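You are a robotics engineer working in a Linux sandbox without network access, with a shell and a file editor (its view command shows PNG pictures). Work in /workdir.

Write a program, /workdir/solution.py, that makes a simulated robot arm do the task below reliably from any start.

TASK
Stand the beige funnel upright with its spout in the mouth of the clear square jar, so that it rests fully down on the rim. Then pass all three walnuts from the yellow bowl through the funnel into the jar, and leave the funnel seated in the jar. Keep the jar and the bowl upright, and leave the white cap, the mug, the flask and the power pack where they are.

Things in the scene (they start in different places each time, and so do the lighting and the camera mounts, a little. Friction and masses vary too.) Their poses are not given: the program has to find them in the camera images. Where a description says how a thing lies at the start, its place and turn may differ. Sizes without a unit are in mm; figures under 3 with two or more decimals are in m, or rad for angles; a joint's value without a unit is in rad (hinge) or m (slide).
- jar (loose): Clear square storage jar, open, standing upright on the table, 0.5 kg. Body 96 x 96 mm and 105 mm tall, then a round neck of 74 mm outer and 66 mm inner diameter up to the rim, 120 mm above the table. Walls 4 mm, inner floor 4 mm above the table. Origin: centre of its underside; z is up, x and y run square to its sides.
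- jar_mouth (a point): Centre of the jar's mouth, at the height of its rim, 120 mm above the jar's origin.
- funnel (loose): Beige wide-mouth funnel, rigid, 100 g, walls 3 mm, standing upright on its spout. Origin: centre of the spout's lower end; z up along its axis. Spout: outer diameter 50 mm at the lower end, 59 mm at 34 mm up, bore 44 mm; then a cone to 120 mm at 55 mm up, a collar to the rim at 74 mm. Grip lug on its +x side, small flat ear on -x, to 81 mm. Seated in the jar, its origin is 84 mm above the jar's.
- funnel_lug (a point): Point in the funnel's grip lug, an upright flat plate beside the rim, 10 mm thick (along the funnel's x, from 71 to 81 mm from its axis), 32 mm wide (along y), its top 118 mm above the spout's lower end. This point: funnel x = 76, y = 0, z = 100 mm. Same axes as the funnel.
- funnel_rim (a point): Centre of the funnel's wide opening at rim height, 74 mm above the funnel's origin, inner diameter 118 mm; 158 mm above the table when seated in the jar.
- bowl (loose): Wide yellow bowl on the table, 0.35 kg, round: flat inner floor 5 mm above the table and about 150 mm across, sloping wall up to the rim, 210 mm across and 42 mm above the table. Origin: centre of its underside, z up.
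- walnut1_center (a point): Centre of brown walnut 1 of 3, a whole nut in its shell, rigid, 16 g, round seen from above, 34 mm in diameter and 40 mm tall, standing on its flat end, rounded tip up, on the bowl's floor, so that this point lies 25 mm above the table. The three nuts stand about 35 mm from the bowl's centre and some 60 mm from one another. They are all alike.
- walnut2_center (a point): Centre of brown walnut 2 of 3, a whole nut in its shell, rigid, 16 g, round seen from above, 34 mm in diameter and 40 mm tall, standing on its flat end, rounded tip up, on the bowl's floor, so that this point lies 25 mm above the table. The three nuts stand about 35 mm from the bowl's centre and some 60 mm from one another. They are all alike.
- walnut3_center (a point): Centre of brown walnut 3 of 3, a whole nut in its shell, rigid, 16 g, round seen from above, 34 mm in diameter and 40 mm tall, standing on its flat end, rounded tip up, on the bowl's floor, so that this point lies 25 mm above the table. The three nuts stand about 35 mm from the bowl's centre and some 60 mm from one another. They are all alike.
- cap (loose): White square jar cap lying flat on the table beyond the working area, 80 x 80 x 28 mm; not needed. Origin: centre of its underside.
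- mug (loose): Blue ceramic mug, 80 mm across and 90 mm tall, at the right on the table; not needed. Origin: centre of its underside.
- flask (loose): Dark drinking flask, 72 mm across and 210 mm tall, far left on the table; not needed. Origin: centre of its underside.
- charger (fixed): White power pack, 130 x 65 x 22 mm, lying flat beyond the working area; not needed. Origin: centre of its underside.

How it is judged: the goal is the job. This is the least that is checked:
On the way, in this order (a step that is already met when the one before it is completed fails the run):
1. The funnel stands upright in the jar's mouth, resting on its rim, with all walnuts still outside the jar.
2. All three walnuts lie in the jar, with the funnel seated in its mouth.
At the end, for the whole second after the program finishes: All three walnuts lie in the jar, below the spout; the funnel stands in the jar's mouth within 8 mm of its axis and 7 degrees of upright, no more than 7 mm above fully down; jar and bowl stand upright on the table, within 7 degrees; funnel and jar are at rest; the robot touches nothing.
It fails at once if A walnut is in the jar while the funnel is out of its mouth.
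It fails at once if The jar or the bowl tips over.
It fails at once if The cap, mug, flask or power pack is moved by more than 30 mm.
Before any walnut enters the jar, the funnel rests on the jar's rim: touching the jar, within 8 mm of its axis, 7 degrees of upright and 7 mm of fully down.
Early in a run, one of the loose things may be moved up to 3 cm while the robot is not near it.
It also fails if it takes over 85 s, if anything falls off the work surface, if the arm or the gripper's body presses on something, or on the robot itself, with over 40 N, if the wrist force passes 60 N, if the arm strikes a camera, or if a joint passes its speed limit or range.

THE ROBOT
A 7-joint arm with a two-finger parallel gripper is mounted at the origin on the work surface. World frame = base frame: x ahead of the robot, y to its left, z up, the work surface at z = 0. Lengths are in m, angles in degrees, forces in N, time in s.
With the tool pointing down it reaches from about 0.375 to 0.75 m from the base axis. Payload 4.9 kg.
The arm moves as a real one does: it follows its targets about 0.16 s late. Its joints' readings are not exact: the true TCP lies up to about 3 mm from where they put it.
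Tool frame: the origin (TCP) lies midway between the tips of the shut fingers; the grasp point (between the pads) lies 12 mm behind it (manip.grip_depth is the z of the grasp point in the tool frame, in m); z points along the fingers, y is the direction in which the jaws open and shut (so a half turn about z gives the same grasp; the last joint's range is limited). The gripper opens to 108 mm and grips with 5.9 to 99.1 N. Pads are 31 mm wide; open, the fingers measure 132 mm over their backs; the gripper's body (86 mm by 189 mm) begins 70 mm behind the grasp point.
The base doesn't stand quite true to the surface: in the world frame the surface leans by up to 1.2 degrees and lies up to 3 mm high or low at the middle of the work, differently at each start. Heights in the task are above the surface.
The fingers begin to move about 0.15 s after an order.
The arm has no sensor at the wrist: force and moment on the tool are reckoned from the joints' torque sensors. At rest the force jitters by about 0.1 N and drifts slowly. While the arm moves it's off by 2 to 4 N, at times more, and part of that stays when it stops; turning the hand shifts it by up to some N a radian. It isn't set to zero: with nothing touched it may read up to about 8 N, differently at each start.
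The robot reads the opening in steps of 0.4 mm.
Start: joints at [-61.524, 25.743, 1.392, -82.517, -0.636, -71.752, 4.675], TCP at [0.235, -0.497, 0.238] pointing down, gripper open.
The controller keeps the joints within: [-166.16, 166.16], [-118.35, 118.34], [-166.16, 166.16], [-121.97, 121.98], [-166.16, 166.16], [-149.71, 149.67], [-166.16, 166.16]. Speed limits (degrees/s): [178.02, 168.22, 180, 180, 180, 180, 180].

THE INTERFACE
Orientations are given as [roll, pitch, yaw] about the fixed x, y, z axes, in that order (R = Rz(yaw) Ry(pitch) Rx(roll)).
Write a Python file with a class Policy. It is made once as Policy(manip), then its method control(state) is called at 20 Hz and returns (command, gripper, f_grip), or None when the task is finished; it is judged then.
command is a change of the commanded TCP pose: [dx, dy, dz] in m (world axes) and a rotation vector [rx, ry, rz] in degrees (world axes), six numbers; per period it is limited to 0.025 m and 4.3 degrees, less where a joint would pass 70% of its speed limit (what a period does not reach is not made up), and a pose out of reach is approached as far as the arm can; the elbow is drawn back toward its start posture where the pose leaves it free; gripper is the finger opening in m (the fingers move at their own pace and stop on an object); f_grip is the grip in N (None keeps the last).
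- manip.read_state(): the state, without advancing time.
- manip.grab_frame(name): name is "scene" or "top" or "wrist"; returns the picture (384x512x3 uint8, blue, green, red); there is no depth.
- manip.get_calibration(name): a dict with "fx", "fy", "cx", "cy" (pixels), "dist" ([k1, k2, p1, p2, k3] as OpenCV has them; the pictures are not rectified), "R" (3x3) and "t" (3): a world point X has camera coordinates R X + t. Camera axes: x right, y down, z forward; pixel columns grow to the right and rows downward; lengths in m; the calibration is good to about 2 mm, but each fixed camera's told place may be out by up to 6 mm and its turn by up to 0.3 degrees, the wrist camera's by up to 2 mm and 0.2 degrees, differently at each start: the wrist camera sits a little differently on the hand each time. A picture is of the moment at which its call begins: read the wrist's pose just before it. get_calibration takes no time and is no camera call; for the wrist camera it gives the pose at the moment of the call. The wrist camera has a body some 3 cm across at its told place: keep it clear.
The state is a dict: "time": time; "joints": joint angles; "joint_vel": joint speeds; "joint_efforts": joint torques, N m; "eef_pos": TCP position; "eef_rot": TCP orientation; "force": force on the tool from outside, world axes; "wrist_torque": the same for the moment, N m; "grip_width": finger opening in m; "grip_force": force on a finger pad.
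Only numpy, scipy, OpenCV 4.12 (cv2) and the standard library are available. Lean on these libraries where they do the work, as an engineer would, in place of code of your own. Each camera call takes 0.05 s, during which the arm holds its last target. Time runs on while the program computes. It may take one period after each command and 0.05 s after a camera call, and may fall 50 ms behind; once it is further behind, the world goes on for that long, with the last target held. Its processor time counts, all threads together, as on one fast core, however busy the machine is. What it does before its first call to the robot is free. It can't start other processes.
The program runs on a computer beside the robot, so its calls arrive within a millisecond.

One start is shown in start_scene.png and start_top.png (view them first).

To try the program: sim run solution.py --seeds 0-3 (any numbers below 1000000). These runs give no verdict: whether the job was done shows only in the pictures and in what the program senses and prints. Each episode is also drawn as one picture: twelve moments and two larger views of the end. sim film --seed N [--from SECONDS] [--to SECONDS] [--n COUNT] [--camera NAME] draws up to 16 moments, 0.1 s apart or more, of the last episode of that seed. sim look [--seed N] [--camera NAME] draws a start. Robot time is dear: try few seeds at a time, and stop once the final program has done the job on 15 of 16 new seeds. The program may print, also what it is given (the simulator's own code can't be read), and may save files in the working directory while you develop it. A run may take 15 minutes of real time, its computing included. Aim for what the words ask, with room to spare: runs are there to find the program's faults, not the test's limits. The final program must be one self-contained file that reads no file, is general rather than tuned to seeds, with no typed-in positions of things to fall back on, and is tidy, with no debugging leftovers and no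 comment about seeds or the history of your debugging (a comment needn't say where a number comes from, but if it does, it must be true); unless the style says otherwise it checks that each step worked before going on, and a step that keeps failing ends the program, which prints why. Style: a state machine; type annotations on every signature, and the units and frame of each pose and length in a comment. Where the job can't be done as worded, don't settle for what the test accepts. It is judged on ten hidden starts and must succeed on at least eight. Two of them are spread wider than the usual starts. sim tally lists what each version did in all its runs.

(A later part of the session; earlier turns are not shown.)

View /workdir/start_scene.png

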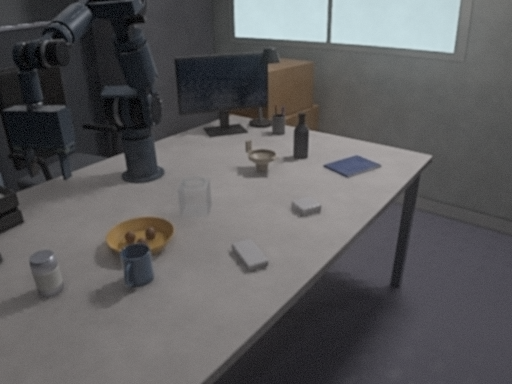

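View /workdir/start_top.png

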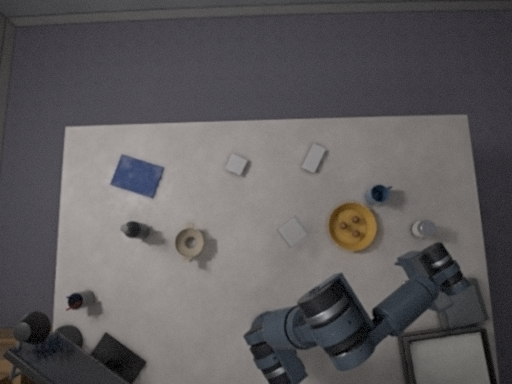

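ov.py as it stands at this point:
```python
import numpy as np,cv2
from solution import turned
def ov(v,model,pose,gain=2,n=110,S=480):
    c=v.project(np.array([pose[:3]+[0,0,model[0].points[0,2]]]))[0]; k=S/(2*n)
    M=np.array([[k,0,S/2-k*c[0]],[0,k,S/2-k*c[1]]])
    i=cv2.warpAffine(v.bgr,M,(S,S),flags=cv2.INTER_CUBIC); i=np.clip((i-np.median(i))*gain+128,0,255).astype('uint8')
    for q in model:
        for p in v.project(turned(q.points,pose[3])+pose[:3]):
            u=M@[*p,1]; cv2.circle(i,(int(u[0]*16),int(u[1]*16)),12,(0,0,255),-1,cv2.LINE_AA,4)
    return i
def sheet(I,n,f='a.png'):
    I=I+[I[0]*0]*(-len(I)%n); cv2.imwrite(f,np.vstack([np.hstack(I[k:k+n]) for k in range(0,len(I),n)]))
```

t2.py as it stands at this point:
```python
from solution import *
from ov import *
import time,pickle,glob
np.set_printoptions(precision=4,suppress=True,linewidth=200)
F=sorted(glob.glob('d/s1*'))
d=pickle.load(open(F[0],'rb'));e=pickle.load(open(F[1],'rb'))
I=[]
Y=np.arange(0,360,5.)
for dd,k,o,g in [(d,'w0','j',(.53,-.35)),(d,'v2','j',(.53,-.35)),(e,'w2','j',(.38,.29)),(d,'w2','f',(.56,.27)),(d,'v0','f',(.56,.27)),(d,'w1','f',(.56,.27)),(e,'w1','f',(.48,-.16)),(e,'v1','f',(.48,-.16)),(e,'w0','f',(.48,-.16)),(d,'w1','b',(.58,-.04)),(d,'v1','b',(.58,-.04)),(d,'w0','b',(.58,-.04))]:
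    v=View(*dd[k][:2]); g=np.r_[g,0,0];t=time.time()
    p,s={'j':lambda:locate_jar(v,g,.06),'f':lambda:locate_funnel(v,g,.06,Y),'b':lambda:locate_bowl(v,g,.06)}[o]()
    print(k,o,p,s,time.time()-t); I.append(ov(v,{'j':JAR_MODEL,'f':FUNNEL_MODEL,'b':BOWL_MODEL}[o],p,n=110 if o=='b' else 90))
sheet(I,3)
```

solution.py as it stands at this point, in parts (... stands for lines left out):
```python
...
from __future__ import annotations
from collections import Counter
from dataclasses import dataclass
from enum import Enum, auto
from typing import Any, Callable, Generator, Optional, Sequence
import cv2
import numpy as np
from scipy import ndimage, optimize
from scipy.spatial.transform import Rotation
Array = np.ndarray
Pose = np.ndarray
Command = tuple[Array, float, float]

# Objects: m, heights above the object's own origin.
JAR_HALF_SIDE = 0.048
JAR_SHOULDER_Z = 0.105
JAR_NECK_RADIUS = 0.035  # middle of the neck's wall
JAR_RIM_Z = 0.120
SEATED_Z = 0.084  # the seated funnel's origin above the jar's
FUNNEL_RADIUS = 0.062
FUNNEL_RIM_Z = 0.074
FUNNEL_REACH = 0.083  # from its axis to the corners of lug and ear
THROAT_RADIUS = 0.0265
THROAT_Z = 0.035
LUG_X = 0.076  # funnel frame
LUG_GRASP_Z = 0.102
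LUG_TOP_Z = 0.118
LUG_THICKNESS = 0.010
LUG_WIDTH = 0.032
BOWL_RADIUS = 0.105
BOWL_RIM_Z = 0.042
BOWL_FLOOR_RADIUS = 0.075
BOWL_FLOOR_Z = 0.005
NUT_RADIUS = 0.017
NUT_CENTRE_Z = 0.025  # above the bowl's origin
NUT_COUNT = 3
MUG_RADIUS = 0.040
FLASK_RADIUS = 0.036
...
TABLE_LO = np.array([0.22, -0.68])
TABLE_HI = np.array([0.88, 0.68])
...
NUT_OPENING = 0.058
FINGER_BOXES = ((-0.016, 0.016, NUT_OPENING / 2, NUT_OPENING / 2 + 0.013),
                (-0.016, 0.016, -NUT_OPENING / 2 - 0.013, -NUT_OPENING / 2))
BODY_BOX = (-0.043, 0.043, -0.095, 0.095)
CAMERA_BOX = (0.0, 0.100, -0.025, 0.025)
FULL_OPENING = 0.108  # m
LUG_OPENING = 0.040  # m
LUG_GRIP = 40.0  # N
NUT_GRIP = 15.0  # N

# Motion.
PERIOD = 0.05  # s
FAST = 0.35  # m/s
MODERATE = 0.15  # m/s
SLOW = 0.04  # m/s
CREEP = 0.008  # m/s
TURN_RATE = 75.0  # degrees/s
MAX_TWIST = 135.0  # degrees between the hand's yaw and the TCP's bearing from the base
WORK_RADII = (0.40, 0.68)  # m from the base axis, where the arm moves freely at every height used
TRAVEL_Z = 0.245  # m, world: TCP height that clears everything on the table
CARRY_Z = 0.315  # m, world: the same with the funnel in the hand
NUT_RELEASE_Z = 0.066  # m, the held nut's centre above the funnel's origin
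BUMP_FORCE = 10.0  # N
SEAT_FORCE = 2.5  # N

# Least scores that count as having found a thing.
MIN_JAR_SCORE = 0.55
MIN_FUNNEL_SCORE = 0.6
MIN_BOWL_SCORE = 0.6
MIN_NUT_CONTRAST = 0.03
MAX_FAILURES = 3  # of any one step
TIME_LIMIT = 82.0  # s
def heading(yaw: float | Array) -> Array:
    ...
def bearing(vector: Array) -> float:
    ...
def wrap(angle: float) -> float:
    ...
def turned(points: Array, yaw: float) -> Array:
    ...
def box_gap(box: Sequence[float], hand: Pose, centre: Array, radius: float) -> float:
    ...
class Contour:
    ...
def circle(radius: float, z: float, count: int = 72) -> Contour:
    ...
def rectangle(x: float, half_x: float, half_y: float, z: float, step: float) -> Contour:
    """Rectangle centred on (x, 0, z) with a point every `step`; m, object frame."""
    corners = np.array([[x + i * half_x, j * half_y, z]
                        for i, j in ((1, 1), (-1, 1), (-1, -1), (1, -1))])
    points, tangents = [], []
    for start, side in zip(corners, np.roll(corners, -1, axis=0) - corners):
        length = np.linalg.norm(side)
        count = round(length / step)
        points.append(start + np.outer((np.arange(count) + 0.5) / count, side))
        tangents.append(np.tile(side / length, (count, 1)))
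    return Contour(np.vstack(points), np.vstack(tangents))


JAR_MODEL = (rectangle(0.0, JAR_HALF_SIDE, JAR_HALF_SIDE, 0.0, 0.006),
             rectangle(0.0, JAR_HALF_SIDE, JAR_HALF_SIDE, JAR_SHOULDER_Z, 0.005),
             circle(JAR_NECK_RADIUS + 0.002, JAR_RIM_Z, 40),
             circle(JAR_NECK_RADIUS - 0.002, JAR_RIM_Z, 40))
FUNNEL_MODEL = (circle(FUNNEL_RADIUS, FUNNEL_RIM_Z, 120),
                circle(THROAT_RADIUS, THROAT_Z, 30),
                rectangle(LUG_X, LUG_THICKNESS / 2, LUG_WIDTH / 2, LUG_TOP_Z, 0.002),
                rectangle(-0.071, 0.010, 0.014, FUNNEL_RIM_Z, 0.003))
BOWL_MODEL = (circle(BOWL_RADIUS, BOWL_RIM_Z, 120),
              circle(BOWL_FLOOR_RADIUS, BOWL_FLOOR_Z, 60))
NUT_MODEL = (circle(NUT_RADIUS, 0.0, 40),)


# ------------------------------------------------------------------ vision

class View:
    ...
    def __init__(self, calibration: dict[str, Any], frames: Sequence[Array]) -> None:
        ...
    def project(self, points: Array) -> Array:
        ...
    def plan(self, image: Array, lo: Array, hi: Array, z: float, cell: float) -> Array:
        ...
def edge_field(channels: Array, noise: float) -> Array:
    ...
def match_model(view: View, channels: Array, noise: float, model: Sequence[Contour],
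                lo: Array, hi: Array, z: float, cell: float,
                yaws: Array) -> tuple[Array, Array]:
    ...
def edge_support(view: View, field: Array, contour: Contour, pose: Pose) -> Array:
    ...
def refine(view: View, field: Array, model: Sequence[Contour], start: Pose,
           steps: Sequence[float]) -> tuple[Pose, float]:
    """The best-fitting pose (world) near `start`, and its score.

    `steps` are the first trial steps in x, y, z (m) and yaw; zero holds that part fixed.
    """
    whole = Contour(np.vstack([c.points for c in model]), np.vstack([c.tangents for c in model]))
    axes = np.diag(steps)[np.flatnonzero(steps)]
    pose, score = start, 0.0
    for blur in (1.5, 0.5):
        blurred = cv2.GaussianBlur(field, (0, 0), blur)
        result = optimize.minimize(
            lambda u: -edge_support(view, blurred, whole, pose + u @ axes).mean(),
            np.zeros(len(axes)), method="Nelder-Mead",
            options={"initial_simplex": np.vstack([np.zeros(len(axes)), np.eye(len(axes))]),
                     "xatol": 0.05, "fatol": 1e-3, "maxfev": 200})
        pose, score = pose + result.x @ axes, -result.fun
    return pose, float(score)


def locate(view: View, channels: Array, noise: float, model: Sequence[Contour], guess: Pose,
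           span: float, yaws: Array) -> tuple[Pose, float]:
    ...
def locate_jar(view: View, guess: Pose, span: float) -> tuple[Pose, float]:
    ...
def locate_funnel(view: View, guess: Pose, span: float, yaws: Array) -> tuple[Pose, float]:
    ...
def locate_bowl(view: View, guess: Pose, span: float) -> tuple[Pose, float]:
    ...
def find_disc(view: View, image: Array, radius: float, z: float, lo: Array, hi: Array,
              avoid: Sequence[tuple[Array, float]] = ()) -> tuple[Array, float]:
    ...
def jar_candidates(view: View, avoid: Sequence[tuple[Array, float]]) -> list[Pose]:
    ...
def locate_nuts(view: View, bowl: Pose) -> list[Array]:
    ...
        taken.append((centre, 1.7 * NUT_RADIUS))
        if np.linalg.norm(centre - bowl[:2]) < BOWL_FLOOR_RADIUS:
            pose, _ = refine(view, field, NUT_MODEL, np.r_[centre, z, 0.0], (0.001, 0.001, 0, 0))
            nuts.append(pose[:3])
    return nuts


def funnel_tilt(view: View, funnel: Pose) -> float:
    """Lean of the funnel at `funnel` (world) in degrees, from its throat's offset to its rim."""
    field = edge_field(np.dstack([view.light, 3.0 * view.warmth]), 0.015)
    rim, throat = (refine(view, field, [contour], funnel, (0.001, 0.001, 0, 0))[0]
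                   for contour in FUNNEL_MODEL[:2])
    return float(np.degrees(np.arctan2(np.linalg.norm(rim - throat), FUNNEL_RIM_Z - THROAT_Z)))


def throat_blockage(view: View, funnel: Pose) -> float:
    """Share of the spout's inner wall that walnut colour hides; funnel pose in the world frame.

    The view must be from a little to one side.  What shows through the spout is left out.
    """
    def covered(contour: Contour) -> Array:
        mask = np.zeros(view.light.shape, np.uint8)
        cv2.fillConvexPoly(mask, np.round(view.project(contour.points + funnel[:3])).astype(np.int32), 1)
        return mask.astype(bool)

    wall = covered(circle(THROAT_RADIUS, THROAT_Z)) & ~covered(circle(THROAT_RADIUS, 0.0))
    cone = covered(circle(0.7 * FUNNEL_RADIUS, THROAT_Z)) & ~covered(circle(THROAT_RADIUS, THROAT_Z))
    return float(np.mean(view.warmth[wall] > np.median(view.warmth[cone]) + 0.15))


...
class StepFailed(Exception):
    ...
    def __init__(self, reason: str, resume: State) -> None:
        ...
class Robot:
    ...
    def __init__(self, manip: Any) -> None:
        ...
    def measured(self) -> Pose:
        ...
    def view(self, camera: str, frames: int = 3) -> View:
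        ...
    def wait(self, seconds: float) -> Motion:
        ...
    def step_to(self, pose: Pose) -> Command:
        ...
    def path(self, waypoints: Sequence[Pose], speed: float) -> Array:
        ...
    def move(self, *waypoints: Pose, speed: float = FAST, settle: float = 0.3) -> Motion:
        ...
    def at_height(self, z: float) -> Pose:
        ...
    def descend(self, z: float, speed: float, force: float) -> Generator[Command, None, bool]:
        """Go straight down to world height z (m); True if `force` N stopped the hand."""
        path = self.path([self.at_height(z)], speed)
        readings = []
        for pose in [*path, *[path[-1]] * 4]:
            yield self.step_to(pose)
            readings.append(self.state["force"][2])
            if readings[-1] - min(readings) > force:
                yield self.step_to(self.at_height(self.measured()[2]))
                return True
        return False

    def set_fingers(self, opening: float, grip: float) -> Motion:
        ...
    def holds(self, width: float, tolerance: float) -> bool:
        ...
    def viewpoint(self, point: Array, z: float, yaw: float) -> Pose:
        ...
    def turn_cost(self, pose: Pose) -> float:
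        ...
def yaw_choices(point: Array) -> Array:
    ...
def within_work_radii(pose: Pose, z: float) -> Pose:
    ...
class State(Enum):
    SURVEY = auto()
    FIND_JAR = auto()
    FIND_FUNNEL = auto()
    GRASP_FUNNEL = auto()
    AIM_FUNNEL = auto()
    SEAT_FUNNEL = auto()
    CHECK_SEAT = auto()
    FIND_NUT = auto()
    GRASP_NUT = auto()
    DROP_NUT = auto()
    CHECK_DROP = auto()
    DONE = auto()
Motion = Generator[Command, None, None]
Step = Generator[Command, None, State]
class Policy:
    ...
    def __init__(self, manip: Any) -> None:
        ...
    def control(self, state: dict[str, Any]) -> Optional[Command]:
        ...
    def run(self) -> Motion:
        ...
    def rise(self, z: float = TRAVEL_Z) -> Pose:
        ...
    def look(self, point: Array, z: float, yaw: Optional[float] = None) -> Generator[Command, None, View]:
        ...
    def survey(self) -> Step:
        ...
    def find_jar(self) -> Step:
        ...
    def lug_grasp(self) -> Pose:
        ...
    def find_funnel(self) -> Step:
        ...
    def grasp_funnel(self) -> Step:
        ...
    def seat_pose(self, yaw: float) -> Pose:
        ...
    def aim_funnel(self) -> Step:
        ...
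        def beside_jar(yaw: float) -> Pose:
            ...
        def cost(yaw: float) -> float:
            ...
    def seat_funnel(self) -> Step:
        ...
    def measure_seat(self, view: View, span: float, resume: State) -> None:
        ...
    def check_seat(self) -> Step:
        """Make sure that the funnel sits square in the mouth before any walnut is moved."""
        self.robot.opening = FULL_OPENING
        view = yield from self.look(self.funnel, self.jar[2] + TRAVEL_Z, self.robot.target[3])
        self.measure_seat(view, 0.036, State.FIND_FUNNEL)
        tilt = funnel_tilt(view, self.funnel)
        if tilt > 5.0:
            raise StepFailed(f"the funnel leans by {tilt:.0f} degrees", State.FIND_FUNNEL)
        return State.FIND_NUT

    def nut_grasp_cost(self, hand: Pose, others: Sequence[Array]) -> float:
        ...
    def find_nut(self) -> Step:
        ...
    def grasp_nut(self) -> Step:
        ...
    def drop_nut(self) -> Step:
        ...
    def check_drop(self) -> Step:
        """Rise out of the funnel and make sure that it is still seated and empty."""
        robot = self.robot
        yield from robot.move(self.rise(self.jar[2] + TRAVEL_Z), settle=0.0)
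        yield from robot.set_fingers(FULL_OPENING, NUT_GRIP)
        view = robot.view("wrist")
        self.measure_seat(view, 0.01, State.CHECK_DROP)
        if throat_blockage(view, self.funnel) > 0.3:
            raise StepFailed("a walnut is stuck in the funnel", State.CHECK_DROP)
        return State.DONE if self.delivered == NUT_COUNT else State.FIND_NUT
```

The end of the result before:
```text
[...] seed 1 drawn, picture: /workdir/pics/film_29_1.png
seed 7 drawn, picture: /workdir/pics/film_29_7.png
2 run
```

```bash
cd /workdir; cat > t3.py <<'E'
from solution import *
from ov import *
import pickle,glob
np.set_printoptions(precision=4,suppress=True,linewidth=200)
def joint(V,F,mk,x0,st):
    def f(u):
        x=x0+u*st; m,p=mk(x)
        return -np.mean([edge_support(v,fl,c,p).mean() for v,fl in zip(V,F) for c in m])
    r=optimize.minimize(f,np.zeros(len(x0)),method='Nelder-Mead',options={'initial_simplex':np.vstack([np.zeros(len(x0)),np.eye(len(x0))]),'xatol':.01,'fatol':1e-5})
    return x0+r.x*st,-r.fun
I=[]
for f in sorted(glob.glob('d/cal_*')):
    D=pickle.load(open(f,'rb')); print(f)
    for o in 'jfb':
        g=D[o][0]; V=[View(*a) for a in D[o][1:]]
        P=[{'j':lambda:locate_jar(v,g,.05),'f':lambda:locate_funnel(v,g,.05,np.arange(0,360,5.)),'b':lambda:locate_bowl(v,g,.05)}[o]() for v in V]
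        for p in P: print(o,p[0],round(p[1],2))
        I+= [ov(V[k],{'j':JAR_MODEL,'f':FUNNEL_MODEL,'b':BOWL_MODEL}[o],P[k][0],n=110 if o=='b' else 100) for k in (2,)]
        p=P[0][0]
        ch={'j':lambda v:(np.dstack([v.light,v.greenness]),.005),'f':lambda v:(np.dstack([v.light,3*v.warmth]),.015),'b':lambda v:(np.dstack([v.light,v.warmth]),.015)}[o]
        F=[cv2.GaussianBlur(edge_field(*ch(v)),(0,0),.7) for v in V]
        cs={'j':[(.037,.12),(.033,.12)],'f':[(.0605,.074),(.026,.035),(.055,.057)],'b':[(.103,.042),(.075,.005)]}[o]
        for r,z in cs:
            print('   circle',r,z,joint(V,F,lambda x:([circle(x[3],z)],np.r_[x[:3],0]),np.r_[p[:2],0,r],np.array([.001,.001,.003,.001])))
        if o=='j':
          for z in (0,.105): print('   sq',z,joint(V,F,lambda x:([rectangle(0,x[3],x[3],z,.004)],np.r_[x[:3],p[3]]),np.r_[p[:2],0,.048],np.array([.001,.001,.003,.001])))
        if o=='f':
          print('   lug',joint(V,F,lambda x:([rectangle(.076,.005,.016,.118,.002)],x),np.r_[p[:2],0,p[3]],np.array([.001,.001,.003,1])))
          print('   ear',joint(V,F,lambda x:([rectangle(x[0],x[1],x[2],x[3],.002)],np.r_[p[:2],0,p[3]]),np.r_[-.071,.01,.015,.074],np.array([.001,.001,.001,.003])))
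        if o=='b':
          for v in V: print('   nuts',np.array(sorted(locate_nuts(v,np.r_[p[:2],0,0]),key=lambda n:n[1]))[:,:2].ravel())
sheet(I,3)
E
python3 t3.py
```

View /workdir/a.png

```text
d/cal_5003.pkl
j [ 0.5322  0.2905  0.0048 21.7327] 1.44
j [ 0.5314  0.2915  0.0037 21.5795] 1.37
j [ 0.5328  0.2907  0.0038 21.7274] 1.37
j [ 0.5331  0.2905  0.0042 21.6371] 1.42
   circle 0.037 0.12 (array([0.5323, 0.2903, 0.0013, 0.0379]), np.float64(0.9292284105935519))
   circle 0.033 0.12 (array([ 0.5325,  0.2905, -0.0086,  0.0367]), np.float64(1.2142357732307896))
   sq 0 (array([0.5329, 0.2916, 0.0084, 0.0475]), np.float64(1.5241757679077514))
   sq 0.105 (array([0.5326, 0.2905, 0.0061, 0.0476]), np.float64(1.6638137620471842))
f [  0.4937  -0.2053  -0.011  335.1432] 1.04
f [  0.494   -0.2018  -0.0122 334.5566] 1.07
f [  0.4943  -0.2057  -0.0084 335.2079] 0.97
f [  0.4919  -0.2081  -0.0149 335.1435] 1.08
   circle 0.0605 0.074 (array([ 0.4936, -0.2048, -0.0017,  0.0595]), np.float64(1.3451105822603604))
   circle 0.026 0.035 (array([ 0.4947, -0.2033,  0.0012,  0.0264]), np.float64(1.1301376657705238))
   circle 0.055 0.057 (array([ 0.4943, -0.2036,  0.0061,  0.053 ]), np.float64(1.0433079592628554))
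   lug (array([  0.4948,  -0.2035,  -0.0052, 333.5531]), np.float64(1.0658873437671967))
   ear (array([-0.0704,  0.0109,  0.0155,  0.0674]), np.float64(0.8838231938815498))
b [ 0.5003  0.0466 -0.0107  0.    ] 1.15
b [ 0.4997  0.0498 -0.0095  0.    ] 1.15
b [ 0.501   0.0471 -0.0084  0.    ] 1.07
b [ 0.5012  0.0449 -0.0096  0.    ] 1.15
   circle 0.103 0.042 (array([0.5011, 0.0472, 0.0023, 0.1016]), np.float64(1.3867080296357612))
   circle 0.075 0.005 (array([0.5032, 0.048 , 0.0059, 0.0752]), np.float64(1.3239612304994823))
   nuts [0.4859 0.0162 0.5382 0.0491 0.4829 0.077 ]
   nuts [0.4864 0.0173 0.5374 0.0497 0.4828 0.078 ]
   nuts [0.4871 0.0165 0.5383 0.0488 0.4839 0.0772]
   nuts [0.4866 0.0162 0.539  0.0484 0.4839 0.0765]
d/cal_5894.pkl
j [ 0.5361 -0.3595  0.0004 63.2835] 1.18
j [ 0.5367 -0.3591  0.0003 63.3303] 1.29
j [ 0.5358 -0.3598  0.0016 63.2638] 1.0
j [ 0.5359 -0.3607 -0.0009 63.3329] 0.96
   circle 0.037 0.12 (array([ 0.5372, -0.3596,  0.0028,  0.0359]), np.float64(0.9677820900141715))
   circle 0.033 0.12 (array([ 0.5374, -0.3602, -0.0119,  0.0369]), np.float64(1.0586981483635254))
   sq 0 (array([ 0.535 , -0.3597,  0.0044,  0.0475]), np.float64(1.501801406904776))
   sq 0.105 (array([ 0.537 , -0.36  ,  0.0024,  0.0478]), np.float64(1.272532309531094))
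f [  0.5544   0.2386  -0.0081 329.8813] 1.16
f [  0.5529   0.2409  -0.0078 329.3804] 1.19
f [  0.5552   0.2393  -0.0056 328.9677] 1.15
f [  0.5564   0.2369  -0.0082 329.3539] 1.23
   circle 0.0605 0.074 (array([0.554 , 0.2403, 0.0008, 0.0591]), np.float64(1.3956683705622677))
   circle 0.026 0.035 (array([0.5528, 0.2405, 0.0038, 0.0266]), np.float64(1.2173097450076509))
   circle 0.055 0.057 (array([0.5537, 0.24  , 0.0088, 0.0533]), np.float64(0.9418523559394947))
   lug (array([  0.5543,   0.2415,  -0.0001, 328.7625]), np.float64(1.0006139617204206))
   ear (array([-0.0701,  0.0105,  0.0136,  0.0767]), np.float64(1.0500602889659474))
b [ 0.5894 -0.0567 -0.0071  0.    ] 1.16
b [ 0.5886 -0.0532 -0.009   0.    ] 1.12
b [ 0.5897 -0.0561 -0.0069  0.    ] 1.06
b [ 0.5896 -0.0594 -0.0079  0.    ] 1.14
   circle 0.103 0.042 (array([ 0.5894, -0.0559,  0.0033,  0.1015]), np.float64(1.3945447071137904))
   circle 0.075 0.005 (array([ 0.588 , -0.0553,  0.0044,  0.0756]), np.float64(1.3728243767021744))
   nuts [ 0.5717 -0.0848  0.6225 -0.0551  0.5697 -0.0224]
   nuts [ 0.5721 -0.0844  0.6227 -0.0553  0.5691 -0.0216]
   nuts [ 0.5723 -0.0848  0.6238 -0.0555  0.5702 -0.0227]
   nuts [ 0.5743 -0.0855  0.6238 -0.0561  0.5712 -0.0231]
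```

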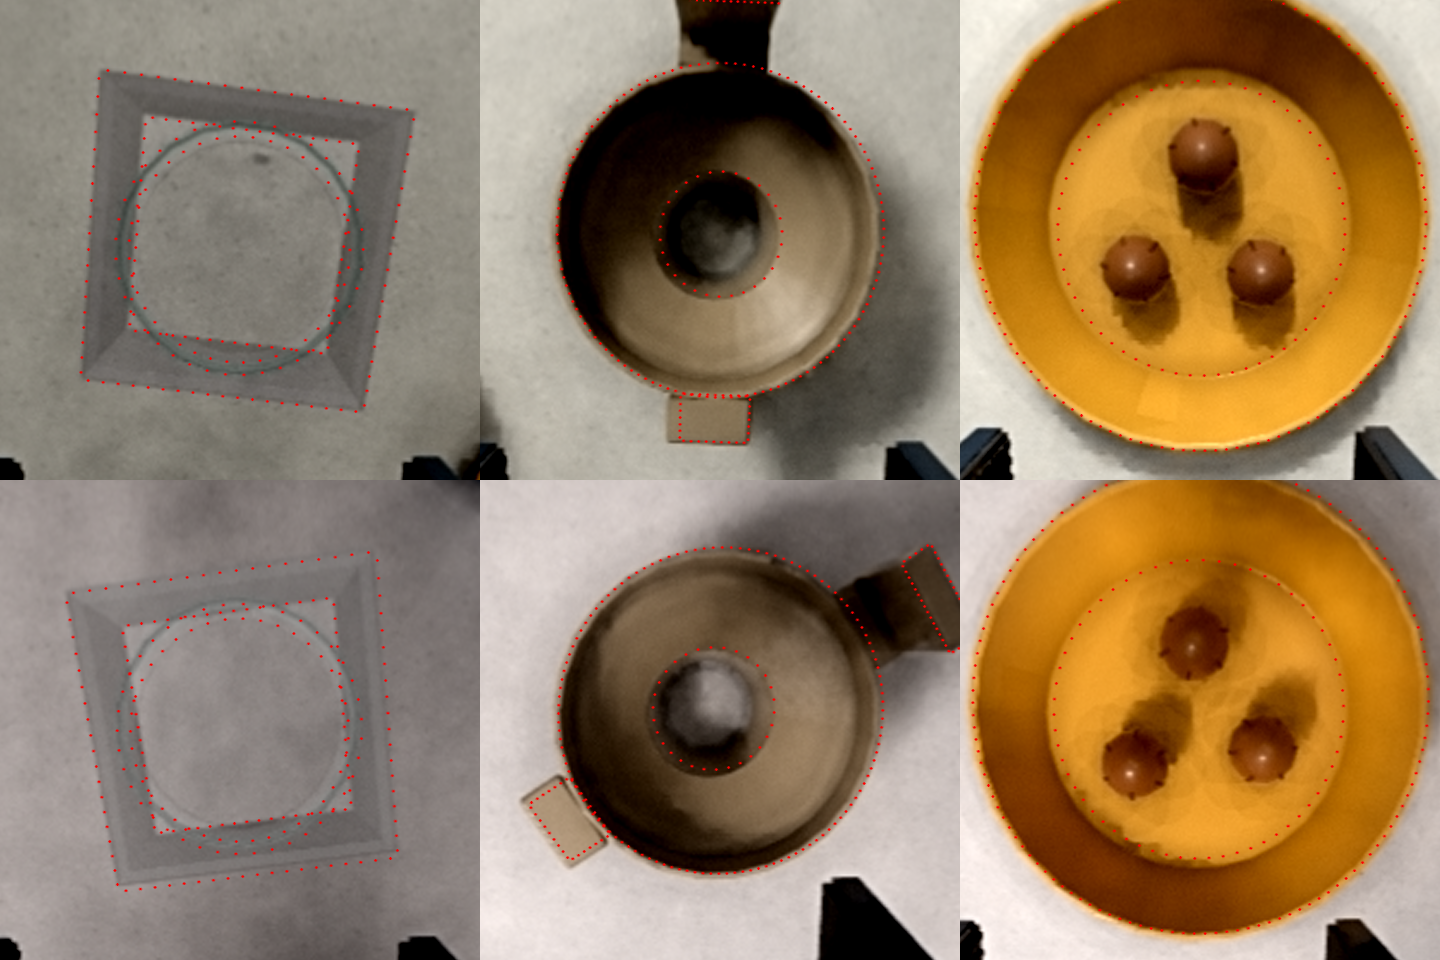

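```bash
cd /workdir; python3 - <<'E'
s=open('solution.py').read()
s=s.replace("JAR_NECK_RADIUS = 0.035  # middle of the neck's wall","JAR_NECK_RADIUS = 0.037")
s=s.replace('''             circle(JAR_NECK_RADIUS + 0.002, JAR_RIM_Z, 40),
             circle(JAR_NECK_RADIUS - 0.002, JAR_RIM_Z, 40))''','''             circle(JAR_NECK_RADIUS, JAR_SHOULDER_Z, 30),
             circle(JAR_NECK_RADIUS, JAR_RIM_Z, 30))''')
s=s.replace('''FUNNEL_MODEL = (circle(FUNNEL_RADIUS, FUNNEL_RIM_Z, 120),
                circle(THROAT_RADIUS, THROAT_Z, 30),
''','''RIM_MODEL = (circle(FUNNEL_RADIUS, FUNNEL_RIM_Z, 50),
             circle(FUNNEL_RADIUS - FUNNEL_WALL, FUNNEL_RIM_Z, 70))
THROAT_MODEL = (circle(THROAT_RADIUS, THROAT_Z, 36),)
FUNNEL_MODEL = (*RIM_MODEL, *THROAT_MODEL,
''')
s=s.replace("rectangle(-0.071, 0.010, 0.014, FUNNEL_RIM_Z, 0.003))","rectangle(-0.0705, 0.0105, 0.016, FUNNEL_RIM_Z, 0.003))  # the ear")
s=s.replace("FUNNEL_RIM_Z = 0.074\nFUNNEL_REACH = 0.083  # from its axis to the corners of lug and ear\n","FUNNEL_WALL = 0.003\nFUNNEL_RIM_Z = 0.074\n")
s=s.replace("circle(BOWL_RADIUS, BOWL_RIM_Z, 120),\n              circle(BOWL_FLOOR_RADIUS, BOWL_FLOOR_Z, 60))","circle(BOWL_INNER_RADIUS, BOWL_RIM_Z, 100),\n              circle(BOWL_FLOOR_RADIUS, BOWL_FLOOR_Z, 100))")
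s=s.replace("BOWL_RIM_Z = 0.042","BOWL_INNER_RADIUS = 0.1015  # inner edge of the rim\nBOWL_RIM_Z = 0.042")
s=s.replace('''refine(view, field, [contour], funnel, (0.001, 0.001, 0, 0))[0]
                   for contour in FUNNEL_MODEL[:2])''','''refine(view, field, model, funnel, (0.001, 0.001, 0, 0))[0]
                   for model in (RIM_MODEL, THROAT_MODEL))''')
s=s.replace('''            if readings[-1] - min(readings) > force:
                yield self.step_to(self.at_height(self.measured()[2]))
''','''            if readings[-1] - min(readings[-5:]) > force:  # a quick rise, unlike the drift
                yield self.step_to(self.at_height(self.measured()[2] + 0.0005))
''').replace("LUG_GRIP = 40.0","LUG_GRIP = 25.0").replace("CREEP = 0.008","CREEP = 0.006").replace("SEAT_FORCE = 2.5","SEAT_FORCE = 2.0")
open('solution.py','w').write(s)
E
python3 t3.py | grep -v "^   "; python3 t2.py
cat > dev_tail.py <<'E'

import pickle,os
np.set_printoptions(precision=4,suppress=True,linewidth=200)
LOG={'calls':[],'trace':[]}; CUR=[None]
def _spy(name):
    f=globals()[name]
    def g(view,*a):
        r=f(view,*a); LOG['calls'].append((name,view.raw,a,r,CUR[0].robot.state['time'])); print('   ',name,r); return r
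    globals()[name]=g
for _n in ('locate_jar','locate_funnel','locate_bowl','locate_nuts','funnel_tilt','throat_blockage'): _spy(_n)
_vi=View.__init__
def _init(s,c,fr): _vi(s,c,fr); s.raw=(c,[np.mean(fr,0).astype(np.float16)])
View.__init__=_init
_P=Policy
class Policy(_P):
    def __init__(s,m):
        CUR[0]=s; s.key=f"{abs(m.get_calibration('top')['t'][0])*1e6:.0f}"; print('key',s.key)
        for n in [x.name.lower() for x in State if x.name!='DONE']:
            def mk(n,f):
                def g():
                    st=s.robot.state; s.cur=n
                    print(f"{st['time']:.1f} {n} tcp",s.robot.measured(),'w %.4f'%st['grip_width'],'j',st['joints'][[1,3,5,6]].round())
                    return (yield from f())
                return g
            setattr(s,n,mk(n,getattr(s,n)))
        s.cur=''
        super().__init__(m)
    def control(s,st):
        r=super().control(st)
        LOG['trace'].append((s.cur,st,s.robot.target.copy()))
        if r is None:
            LOG['obj']=dict(mug=s.mug,flask=s.flask,held=s.held,jar=s.jar,bowl=s.bowl,funnel=s.funnel)
            LOG['end']={n:s.robot.view(n,4).raw for n in('scene','top')}
            pickle.dump(LOG,open(f'd/run_{s.key}.pkl','wb'))
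        return r
E
cat solution.py dev_tail.py > dev.py; sim run dev.py --seeds 0-1
```

```text
d/cal_5003.pkl
j [ 0.5322  0.2905  0.0042 21.7132] 1.64
j [ 0.5315  0.2913  0.0041 21.5702] 1.55
j [ 0.5328  0.2907  0.0039 21.7186] 1.58
j [ 0.5332  0.2905  0.0045 21.7437] 1.64
f [  0.4942  -0.2037  -0.0061 334.1108] 1.11
f [  0.4943  -0.2023  -0.0057 334.1574] 1.1
f [  0.495   -0.2039  -0.0053 333.946 ] 1.14
f [  0.4943  -0.205   -0.0061 334.3977] 1.17
b [0.5024 0.0478 0.0075 0.    ] 1.32
b [0.5021 0.0469 0.0086 0.    ] 1.29
b [0.5035 0.0478 0.007  0.    ] 1.33
b [0.5032 0.0479 0.0061 0.    ] 1.28
d/cal_5894.pkl
j [ 0.5365 -0.3598  0.0011 63.4398] 1.35
j [ 0.5368 -0.3591  0.0005 63.306 ] 1.44
j [ 0.5373 -0.3605  0.0015 63.5142] 1.09
j [ 0.5359 -0.3606 -0.0012 63.053 ] 1.06
f [  0.5536   0.2399  -0.0016 329.4517] 1.1
f [  0.5531   0.2405  -0.0008 328.7034] 1.16
f [  0.5538   0.2401  -0.0008 329.4552] 1.14
f [  0.5545   0.2395  -0.0023 329.516 ] 1.16
b [ 0.5881 -0.0553  0.0063  0.    ] 1.34
b [ 0.5879 -0.0559  0.0069  0.    ] 1.33
b [ 0.5885 -0.0553  0.0067  0.    ] 1.38
b [ 0.5885 -0.055   0.0064  0.    ] 1.36
w0 j [ 0.5356 -0.3602  0.0011 63.2519] 1.0581424053695598 0.07967662811279297
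v2 j [ 0.5362 -0.3601 -0.0023 63.5563] 1.0787944696917788 0.07822155952453613
w2 j [ 0.3719  0.2846  0.006  37.3304] 0.9932359613093615 0.07672834396362305
w2 f [  0.5535   0.2393  -0.0031 329.3461] 1.088193776229946 0.24724960327148438
v0 f [  0.5538   0.2401  -0.0015 329.3869] 1.115773210631176 0.24843239784240723
w1 f [  0.5532   0.2399   0.0009 329.0446] 1.1502553246892342 0.25403809547424316
w1 f [ 0.4835 -0.1559 -0.0049 62.5599] 0.9648389635844447 0.24723601341247559
v1 f [  0.4847  -0.1556  -0.003  176.6307] 0.9471920270847035 0.24471092224121094
w0 f [  0.4751  -0.1656  -0.0007 352.0307] 1.1557024102816942 0.24517560005187988
w1 b [ 0.5876 -0.0557  0.0057  0.    ] 1.3940062314557122 0.0285797119140625
v1 b [ 0.5878 -0.0548  0.0066  0.    ] 1.3461443691425792 0.029104232788085938
w0 b [ 0.5861 -0.0519 -0.0003  0.    ] 1.2171226124761667 0.037235260009765625
seed 0: ran (60.25 s, 0.55 s of it while the program computed)
  peaks (forces smoothed over 0.04 s; joint_speed as a share of its limit): {'wrist_N': 2.73, 'joint_speed': 0.39}
  printed:
    key 28614
    0.0 survey tcp [  0.2346  -0.4972   0.2383 -64.7441] w 0.1077 j [ 26. -83. -72.   5.]
    0.3 find_jar tcp [  0.2346  -0.4972   0.2383 -64.7439] w 0.1077 j [ 26. -83. -72.   5.]
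        locate_jar (array([ 0.3723,  0.2845,  0.0054, 37.5442]), 1.6572951251025398)
    4.0 find_funnel tcp [ 0.3202  0.2548  0.2454 37.489 ] w 0.1077 j [   6. -109.  -66.   10.]
        locate_funnel (array([  0.4846,  -0.1524,  -0.0028, 351.3806]), 1.129915095335076)
        locate_funnel (array([  0.4863,  -0.1523,  -0.0011, 350.8689]), 1.1975918709155244)
    8.3 grasp_funnel tcp [  0.5027  -0.0848   0.1877 -98.6212] w 0.1077 j [ 27. -91. -63.  88.]
    12.6 aim_funnel tcp [  0.5615  -0.1646   0.1046 -99.1328] w 0.0099 j [ 38. -86. -57.  86.]
        locate_jar (array([ 0.3736,  0.2861,  0.0055, 37.7859]), 1.636941123757349)
    15.9 seat_funnel tcp [  0.3108   0.3176   0.2516 -37.6283] w 0.0099 j [  11. -101.  -68.   91.]
    22.2 check_seat tcp [  0.4203   0.3465   0.2388 -37.5973] w 0.0401 j [ 25. -84. -71.  82.]
        locate_funnel (array([ 0.3735,  0.2859,  0.0871, 52.8049]), 1.1583504543540115)
        funnel_tilt 1.5783835793181056
    23.1 find_nut tcp [  0.324    0.334    0.2508 -37.6387] w 0.1073 j [ 15. -96. -69.  88.]
        locate_bowl (array([0.5256, 0.0572, 0.0108, 0.    ]), 1.3037819295699082)
        locate_nuts [array([0.5559, 0.0402, 0.0358]), array([0.5217, 0.0885, 0.0358]), array([0.4982, 0.0383, 0.0358])]
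    24.7 grasp_nut tcp [  0.518    0.1248   0.2446 -68.955 ] w 0.1077 j [ 26. -83. -72.  84.]
    28.1 drop_nut tcp [  0.5218   0.0883   0.0243 -80.3749] w 0.0332 j [ 40. -99. -42.  91.]
        locate_funnel (array([ 0.373 ,  0.2849,  0.0868, 53.2921]), 1.1491304872881343)
    33.6 check_drop tcp [ 0.373   0.2847  0.1415 12.4276] w 0.0453 j [  23. -105.  -53.   30.]
        locate_funnel (array([ 0.3724,  0.2848,  0.0876, 53.0956]), 1.1006965120075092)
        throat_blockage 0.0
    35.1 find_nut tcp [ 0.373   0.2847  0.2506 12.4281] w 0.1073 j [ 16. -95. -69.  30.]
        locate_bowl (array([0.5249, 0.0571, 0.0096, 0.    ]), 1.3108318220888129)
        locate_nuts [array([0.4974, 0.0382, 0.0346]), array([0.555 , 0.0405, 0.0346])]
    36.5 grasp_nut tcp [  0.46     0.0823   0.2556 -13.7151] w 0.1077 j [ 18. -93. -70.  26.]
    40.0 drop_nut tcp [  0.555    0.0403   0.0231 -20.8311] w 0.0332 j [ 42. -94. -44.  27.]
        locate_funnel (array([ 0.373 ,  0.2852,  0.087 , 53.354 ]), 1.1464063470626844)
    45.5 check_drop tcp [ 0.373   0.2849  0.1416 17.3992] w 0.0453 j [  23. -104.  -53.   24.]
        locate_funnel (array([ 0.3723,  0.2846,  0.0874, 53.224 ]), 1.138619620088869)
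        throat_blockage 0.0
    47.0 find_nut tcp [ 0.3732  0.2848  0.2508 17.409 ] w 0.1073 j [ 16. -95. -69.  24.]
        locate_bowl (array([0.525 , 0.0574, 0.0103, 0.    ]), 1.318493817584033)
        locate_nuts [array([0.497 , 0.0393, 0.0353])]
    48.4 grasp_nut tcp [ 0.4575  0.0765  0.2545 -8.691 ] w 0.1077 j [ 18. -93. -70.  20.]
    51.7 drop_nut tcp [ 0.4969  0.0391  0.0237 -0.4862] w 0.0332 j [  37. -104.  -39.    6.]
        locate_funnel (array([ 0.373 ,  0.2849,  0.0873, 53.2102]), 1.1614457601855632)
    56.9 check_drop tcp [ 0.373   0.2846  0.1419 32.3888] w 0.0453 j [  23. -104.  -53.    9.]
        locate_funnel (array([ 0.3727,  0.2843,  0.0876, 52.7379]), 1.1732270879297855)
        throat_blockage 0.0
    Done: the funnel is seated and all walnuts have passed through it.
seed 1: ran (58.17 s, 0.62 s of it while the program computed)
  peaks (forces smoothed over 0.04 s; joint_speed as a share of its limit): {'wrist_N': 2.71, 'joint_speed': 0.39}
  printed:
    key 53351
    0.0 survey tcp [  0.2346  -0.4972   0.2383 -64.7452] w 0.1077 j [ 26. -83. -72.   5.]
    0.3 find_jar tcp [  0.2346  -0.4972   0.2383 -64.7453] w 0.1077 j [ 26. -83. -72.   5.]
        locate_jar (array([ 0.5364, -0.3599,  0.0011, 63.4256]), 1.3935332148989246)
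    2.1 find_funnel tcp [  0.4775  -0.3085   0.2454 -33.5895] w 0.1077 j [ 26. -81. -74.   9.]
        locate_funnel (array([  0.5537,   0.2397,  -0.0017, 329.2369]), 1.1138737743119416)
        locate_funnel (array([  0.5531,   0.2394,  -0.0013, 329.0087]), 1.1252513054089457)
    6.2 grasp_funnel tcp [ 0.5115  0.1837  0.1891 59.2465] w 0.1077 j [ 25. -92. -64. -29.]
    10.6 aim_funnel tcp [ 0.6184  0.2001  0.104  59.0054] w 0.0099 j [ 43. -74. -63. -34.]
        locate_jar (array([ 0.5359, -0.3594,  0.0012, 63.2977]), 1.2409192506547078)
    13.7 seat_funnel tcp [  0.4757  -0.3172   0.2469 -13.8293] w 0.0099 j [ 30. -75. -75. -19.]
    19.9 check_seat tcp [  0.5181  -0.4336   0.2408 -13.8584] w 0.0401 j [ 41. -55. -84. -20.]
        locate_funnel (array([   0.5368,   -0.3593,    0.0826, -103.5353]), 1.168457054094948)
        funnel_tilt 1.6345466975469727
    20.9 find_nut tcp [  0.4704  -0.3364   0.2465 -13.8778] w 0.1077 j [ 28. -77. -75. -16.]
        locate_bowl (array([ 0.5874, -0.0559,  0.0066,  0.    ]), 1.3397768022025196)
        locate_nuts [array([ 0.5691, -0.0233,  0.0316]), array([ 0.5715, -0.0845,  0.0316]), array([ 0.6215, -0.0555,  0.0316])]
    22.5 grasp_nut tcp [ 0.5184 -0.0604  0.2453 15.2295] w 0.1077 j [ 21. -89. -71. -14.]
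    26.0 drop_nut tcp [ 0.6215 -0.0556  0.0202  9.8984] w 0.0332 j [ 47. -83. -51.  -8.]
        locate_funnel (array([   0.5383,   -0.3597,    0.0828, -103.41  ]), 1.1646415534066117)
    31.3 check_drop tcp [  0.5383  -0.3599   0.1373 -63.7983] w 0.0453 j [ 42. -71. -67.  34.]
        locate_funnel (array([   0.5382,   -0.3597,    0.0824, -103.7727]), 1.0551269179615281)
        throat_blockage 0.0
    32.8 find_nut tcp [  0.5385  -0.36     0.2465 -63.7997] w 0.1073 j [ 37. -61. -81.  35.]
        locate_bowl (array([ 0.5897, -0.0559,  0.0066,  0.    ]), 1.3821518109788575)
        locate_nuts [array([ 0.5715, -0.0237,  0.0316]), array([ 0.5731, -0.0843,  0.0316])]
    34.6 grasp_nut tcp [  0.5314  -0.0152   0.2521 -30.5329] w 0.1077 j [ 22. -86. -72.  36.]
    38.0 drop_nut tcp [  0.5714  -0.0239   0.0202 -47.3797] w 0.0332 j [ 42. -93. -45.  50.]
        locate_funnel (array([   0.5384,   -0.3602,    0.0829, -103.6141]), 1.1085948610602476)
    43.1 check_drop tcp [  0.5384  -0.3603   0.1373 -73.7557] w 0.0453 j [ 42. -71. -67.  45.]
        locate_funnel (array([   0.5384,   -0.36  ,    0.0822, -104.0311]), 1.0763290585926797)
        throat_blockage 0.0
    44.6 find_nut tcp [  0.5386  -0.3605   0.2464 -73.7575] w 0.1073 j [ 37. -62. -81.  46.]
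        locate_bowl (array([ 0.5899, -0.0563,  0.0069,  0.    ]), 1.392410768849558)
        locate_nuts [array([ 0.5734, -0.0841,  0.0319])]
    46.5 grasp_nut tcp [  0.5416  -0.0063   0.2521 -40.5252] w 0.1077 j [ 23. -85. -73.  48.]
    49.9 drop_nut tcp [  0.5735  -0.0843   0.0205 -33.3479] w 0.0332 j [ 43. -92. -46.  31.]
        locate_funnel (array([   0.5382,   -0.3598,    0.083 , -103.8159]), 1.1668378533720083)
    54.8 check_drop tcp [  0.5382  -0.3599   0.1374 -63.7668] w 0.0453 j [ 42. -71. -67.  35.]
        locate_funnel (array([   0.5381,   -0.3597,    0.0828, -103.8139]), 1.0479323323181216)
        throat_blockage 0.0
    Done: the funnel is seated and all walnuts have passed through it.
seed 0 drawn, picture: /workdir/pics/film_31_0.png
seed 1 drawn, picture: /workdir/pics/film_31_1.png
2 run
```

View /workdir/pics/film_31_0.png

```bash
cd /workdir; cat > t4.py <<'E'
from solution import *
from ov import *
import pickle,glob,sys
np.set_printoptions(precision=4,suppress=True,linewidth=200)
I=[]
for k in sys.argv[1:]:
    L=pickle.load(open(f'd/run_{k}.pkl','rb')); print(L['obj'])
    print(' '.join(f"{st['eef_pos'][2]*1e3:.1f}:{st['force'][2]:.1f}" for c,st,t in L['trace'] if c=='seat_funnel' and st['eef_pos'][2]<.2))
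    C=[c for c in L['calls'] if c[0] in('locate_jar','locate_funnel','locate_bowl')]
    for c in [C[i] for i in (2,3,4,6,7,-1)]:
        v=View(*c[1]); i=np.clip(v.bgr*1.3,0,255).astype('uint8')
        for q in {'j':JAR_MODEL,'f':FUNNEL_MODEL,'b':BOWL_MODEL}[c[0][7]]:
            for p in v.project(turned(q.points,c[3][0][3])+c[3][0][:3])[::2]: i[int(p[1]+.5),int(p[0]+.5)]=(0,0,255)
        I.append(i)
sheet(I,3)
E
python3 t4.py 28614 53351
```

View /workdir/a.png

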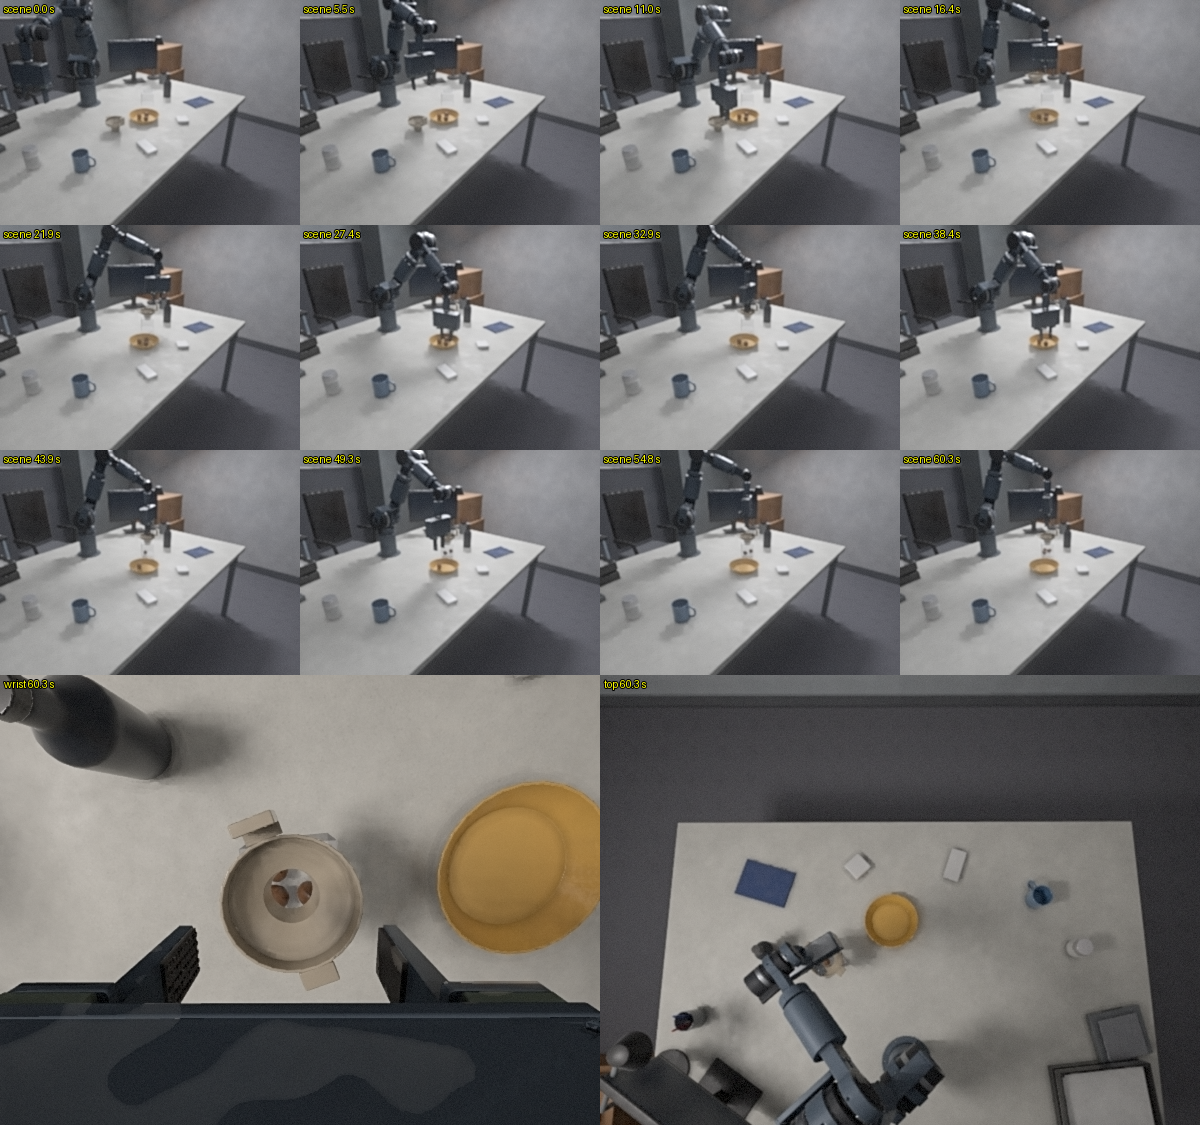

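```text
{'mug': array([ 0.6233, -0.5267]), 'flask': array([0.415, 0.519]), 'held': array([-0.0002, -0.076 , -0.0907, 90.    ]), 'jar': array([ 0.3736,  0.2861,  0.0055, 37.7859]), 'bowl': array([0.525 , 0.0574, 0.0103, 0.    ]), 'funnel': array([ 0.3727,  0.2843,  0.0876, 52.7379])}
198.2:-4.3 196.2:-4.6 194.2:-5.5 192.2:-5.0 190.2:-5.7 188.6:-5.7 187.4:-5.8 186.8:-5.7 186.5:-5.7 186.4:-5.7 186.4:-5.7 186.3:-5.6 186.2:-5.6 186.0:-5.5 185.8:-5.4 185.5:-5.7 185.3:-6.0 185.0:-5.8 184.7:-5.8 184.5:-6.1 184.2:-5.9 184.0:-5.8 183.7:-5.5 183.5:-5.3 183.2:-5.2 183.0:-5.1 182.6:-5.4 182.3:-5.4 181.9:-5.6 181.6:-5.1 181.3:-5.2 181.0:-5.2 180.6:-5.0 180.3:-5.2 180.0:-5.3 179.7:-5.2 179.4:-5.1 179.1:-5.1 178.8:-4.6 178.6:-3.9 178.3:-2.8 178.1:-1.8 178.0:-1.8 178.1:-1.9 178.1:-2.9 178.3:-3.8 178.4:-3.7 178.6:-4.3 178.7:-5.1 178.8:-4.5 178.9:-4.8 179.0:-4.8 179.0:-4.9 179.0:-4.7 179.0:-4.6 179.0:-4.6 179.0:-4.6 179.0:-4.7 179.0:-4.7 179.0:-4.6 179.1:-4.7 179.4:-5.4 180.4:-6.6 182.5:-7.2 185.9:-7.5 190.5:-7.0 196.3:-6.3
{'mug': array([ 0.58  , -0.5367]), 'flask': array([0.442, 0.6  ]), 'held': array([ -0.    ,   0.076 ,  -0.0908, -90.    ]), 'jar': array([ 0.5359, -0.3594,  0.0012, 63.2977]), 'bowl': array([ 0.5899, -0.0563,  0.0069,  0.    ]), 'funnel': array([   0.5381,   -0.3597,    0.0828, -103.8139])}
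198.1:-1.0 196.1:-1.1 194.1:-1.1 192.1:-0.9 190.1:-1.1 188.1:-0.8 186.1:-0.8 184.5:-0.8 183.3:-0.6 182.7:-0.3 182.4:-0.4 182.1:-0.2 181.9:-0.4 181.7:-0.4 181.5:-0.2 181.3:-0.1 181.1:-0.3 181.0:-0.2 180.8:-0.2 180.7:-0.2 180.5:-0.2 180.2:-0.6 180.0:-0.2 179.7:-0.2 179.4:-0.4 179.1:-0.3 178.9:-0.1 178.6:-0.5 178.3:-0.6 178.0:-0.3 177.8:-0.3 177.5:-0.1 177.2:-0.4 177.0:-0.2 176.7:-0.0 176.5:-0.1 176.2:0.5 176.0:1.1 175.8:2.0 175.6:2.7 175.6:2.7 175.5:3.0 175.6:2.3 175.6:1.7 175.7:1.3 175.8:0.8 175.9:0.4 176.0:0.4 176.1:0.4 176.2:0.3 176.3:-0.1 176.4:0.2 176.4:0.2 176.5:-0.2 176.6:-0.0 176.7:-0.2 176.7:-0.0 176.7:-0.2 176.7:-0.0 177.0:-0.4 178.1:-1.8 180.4:-2.3 183.9:-2.9 188.5:-2.8 194.2:-2.2
```

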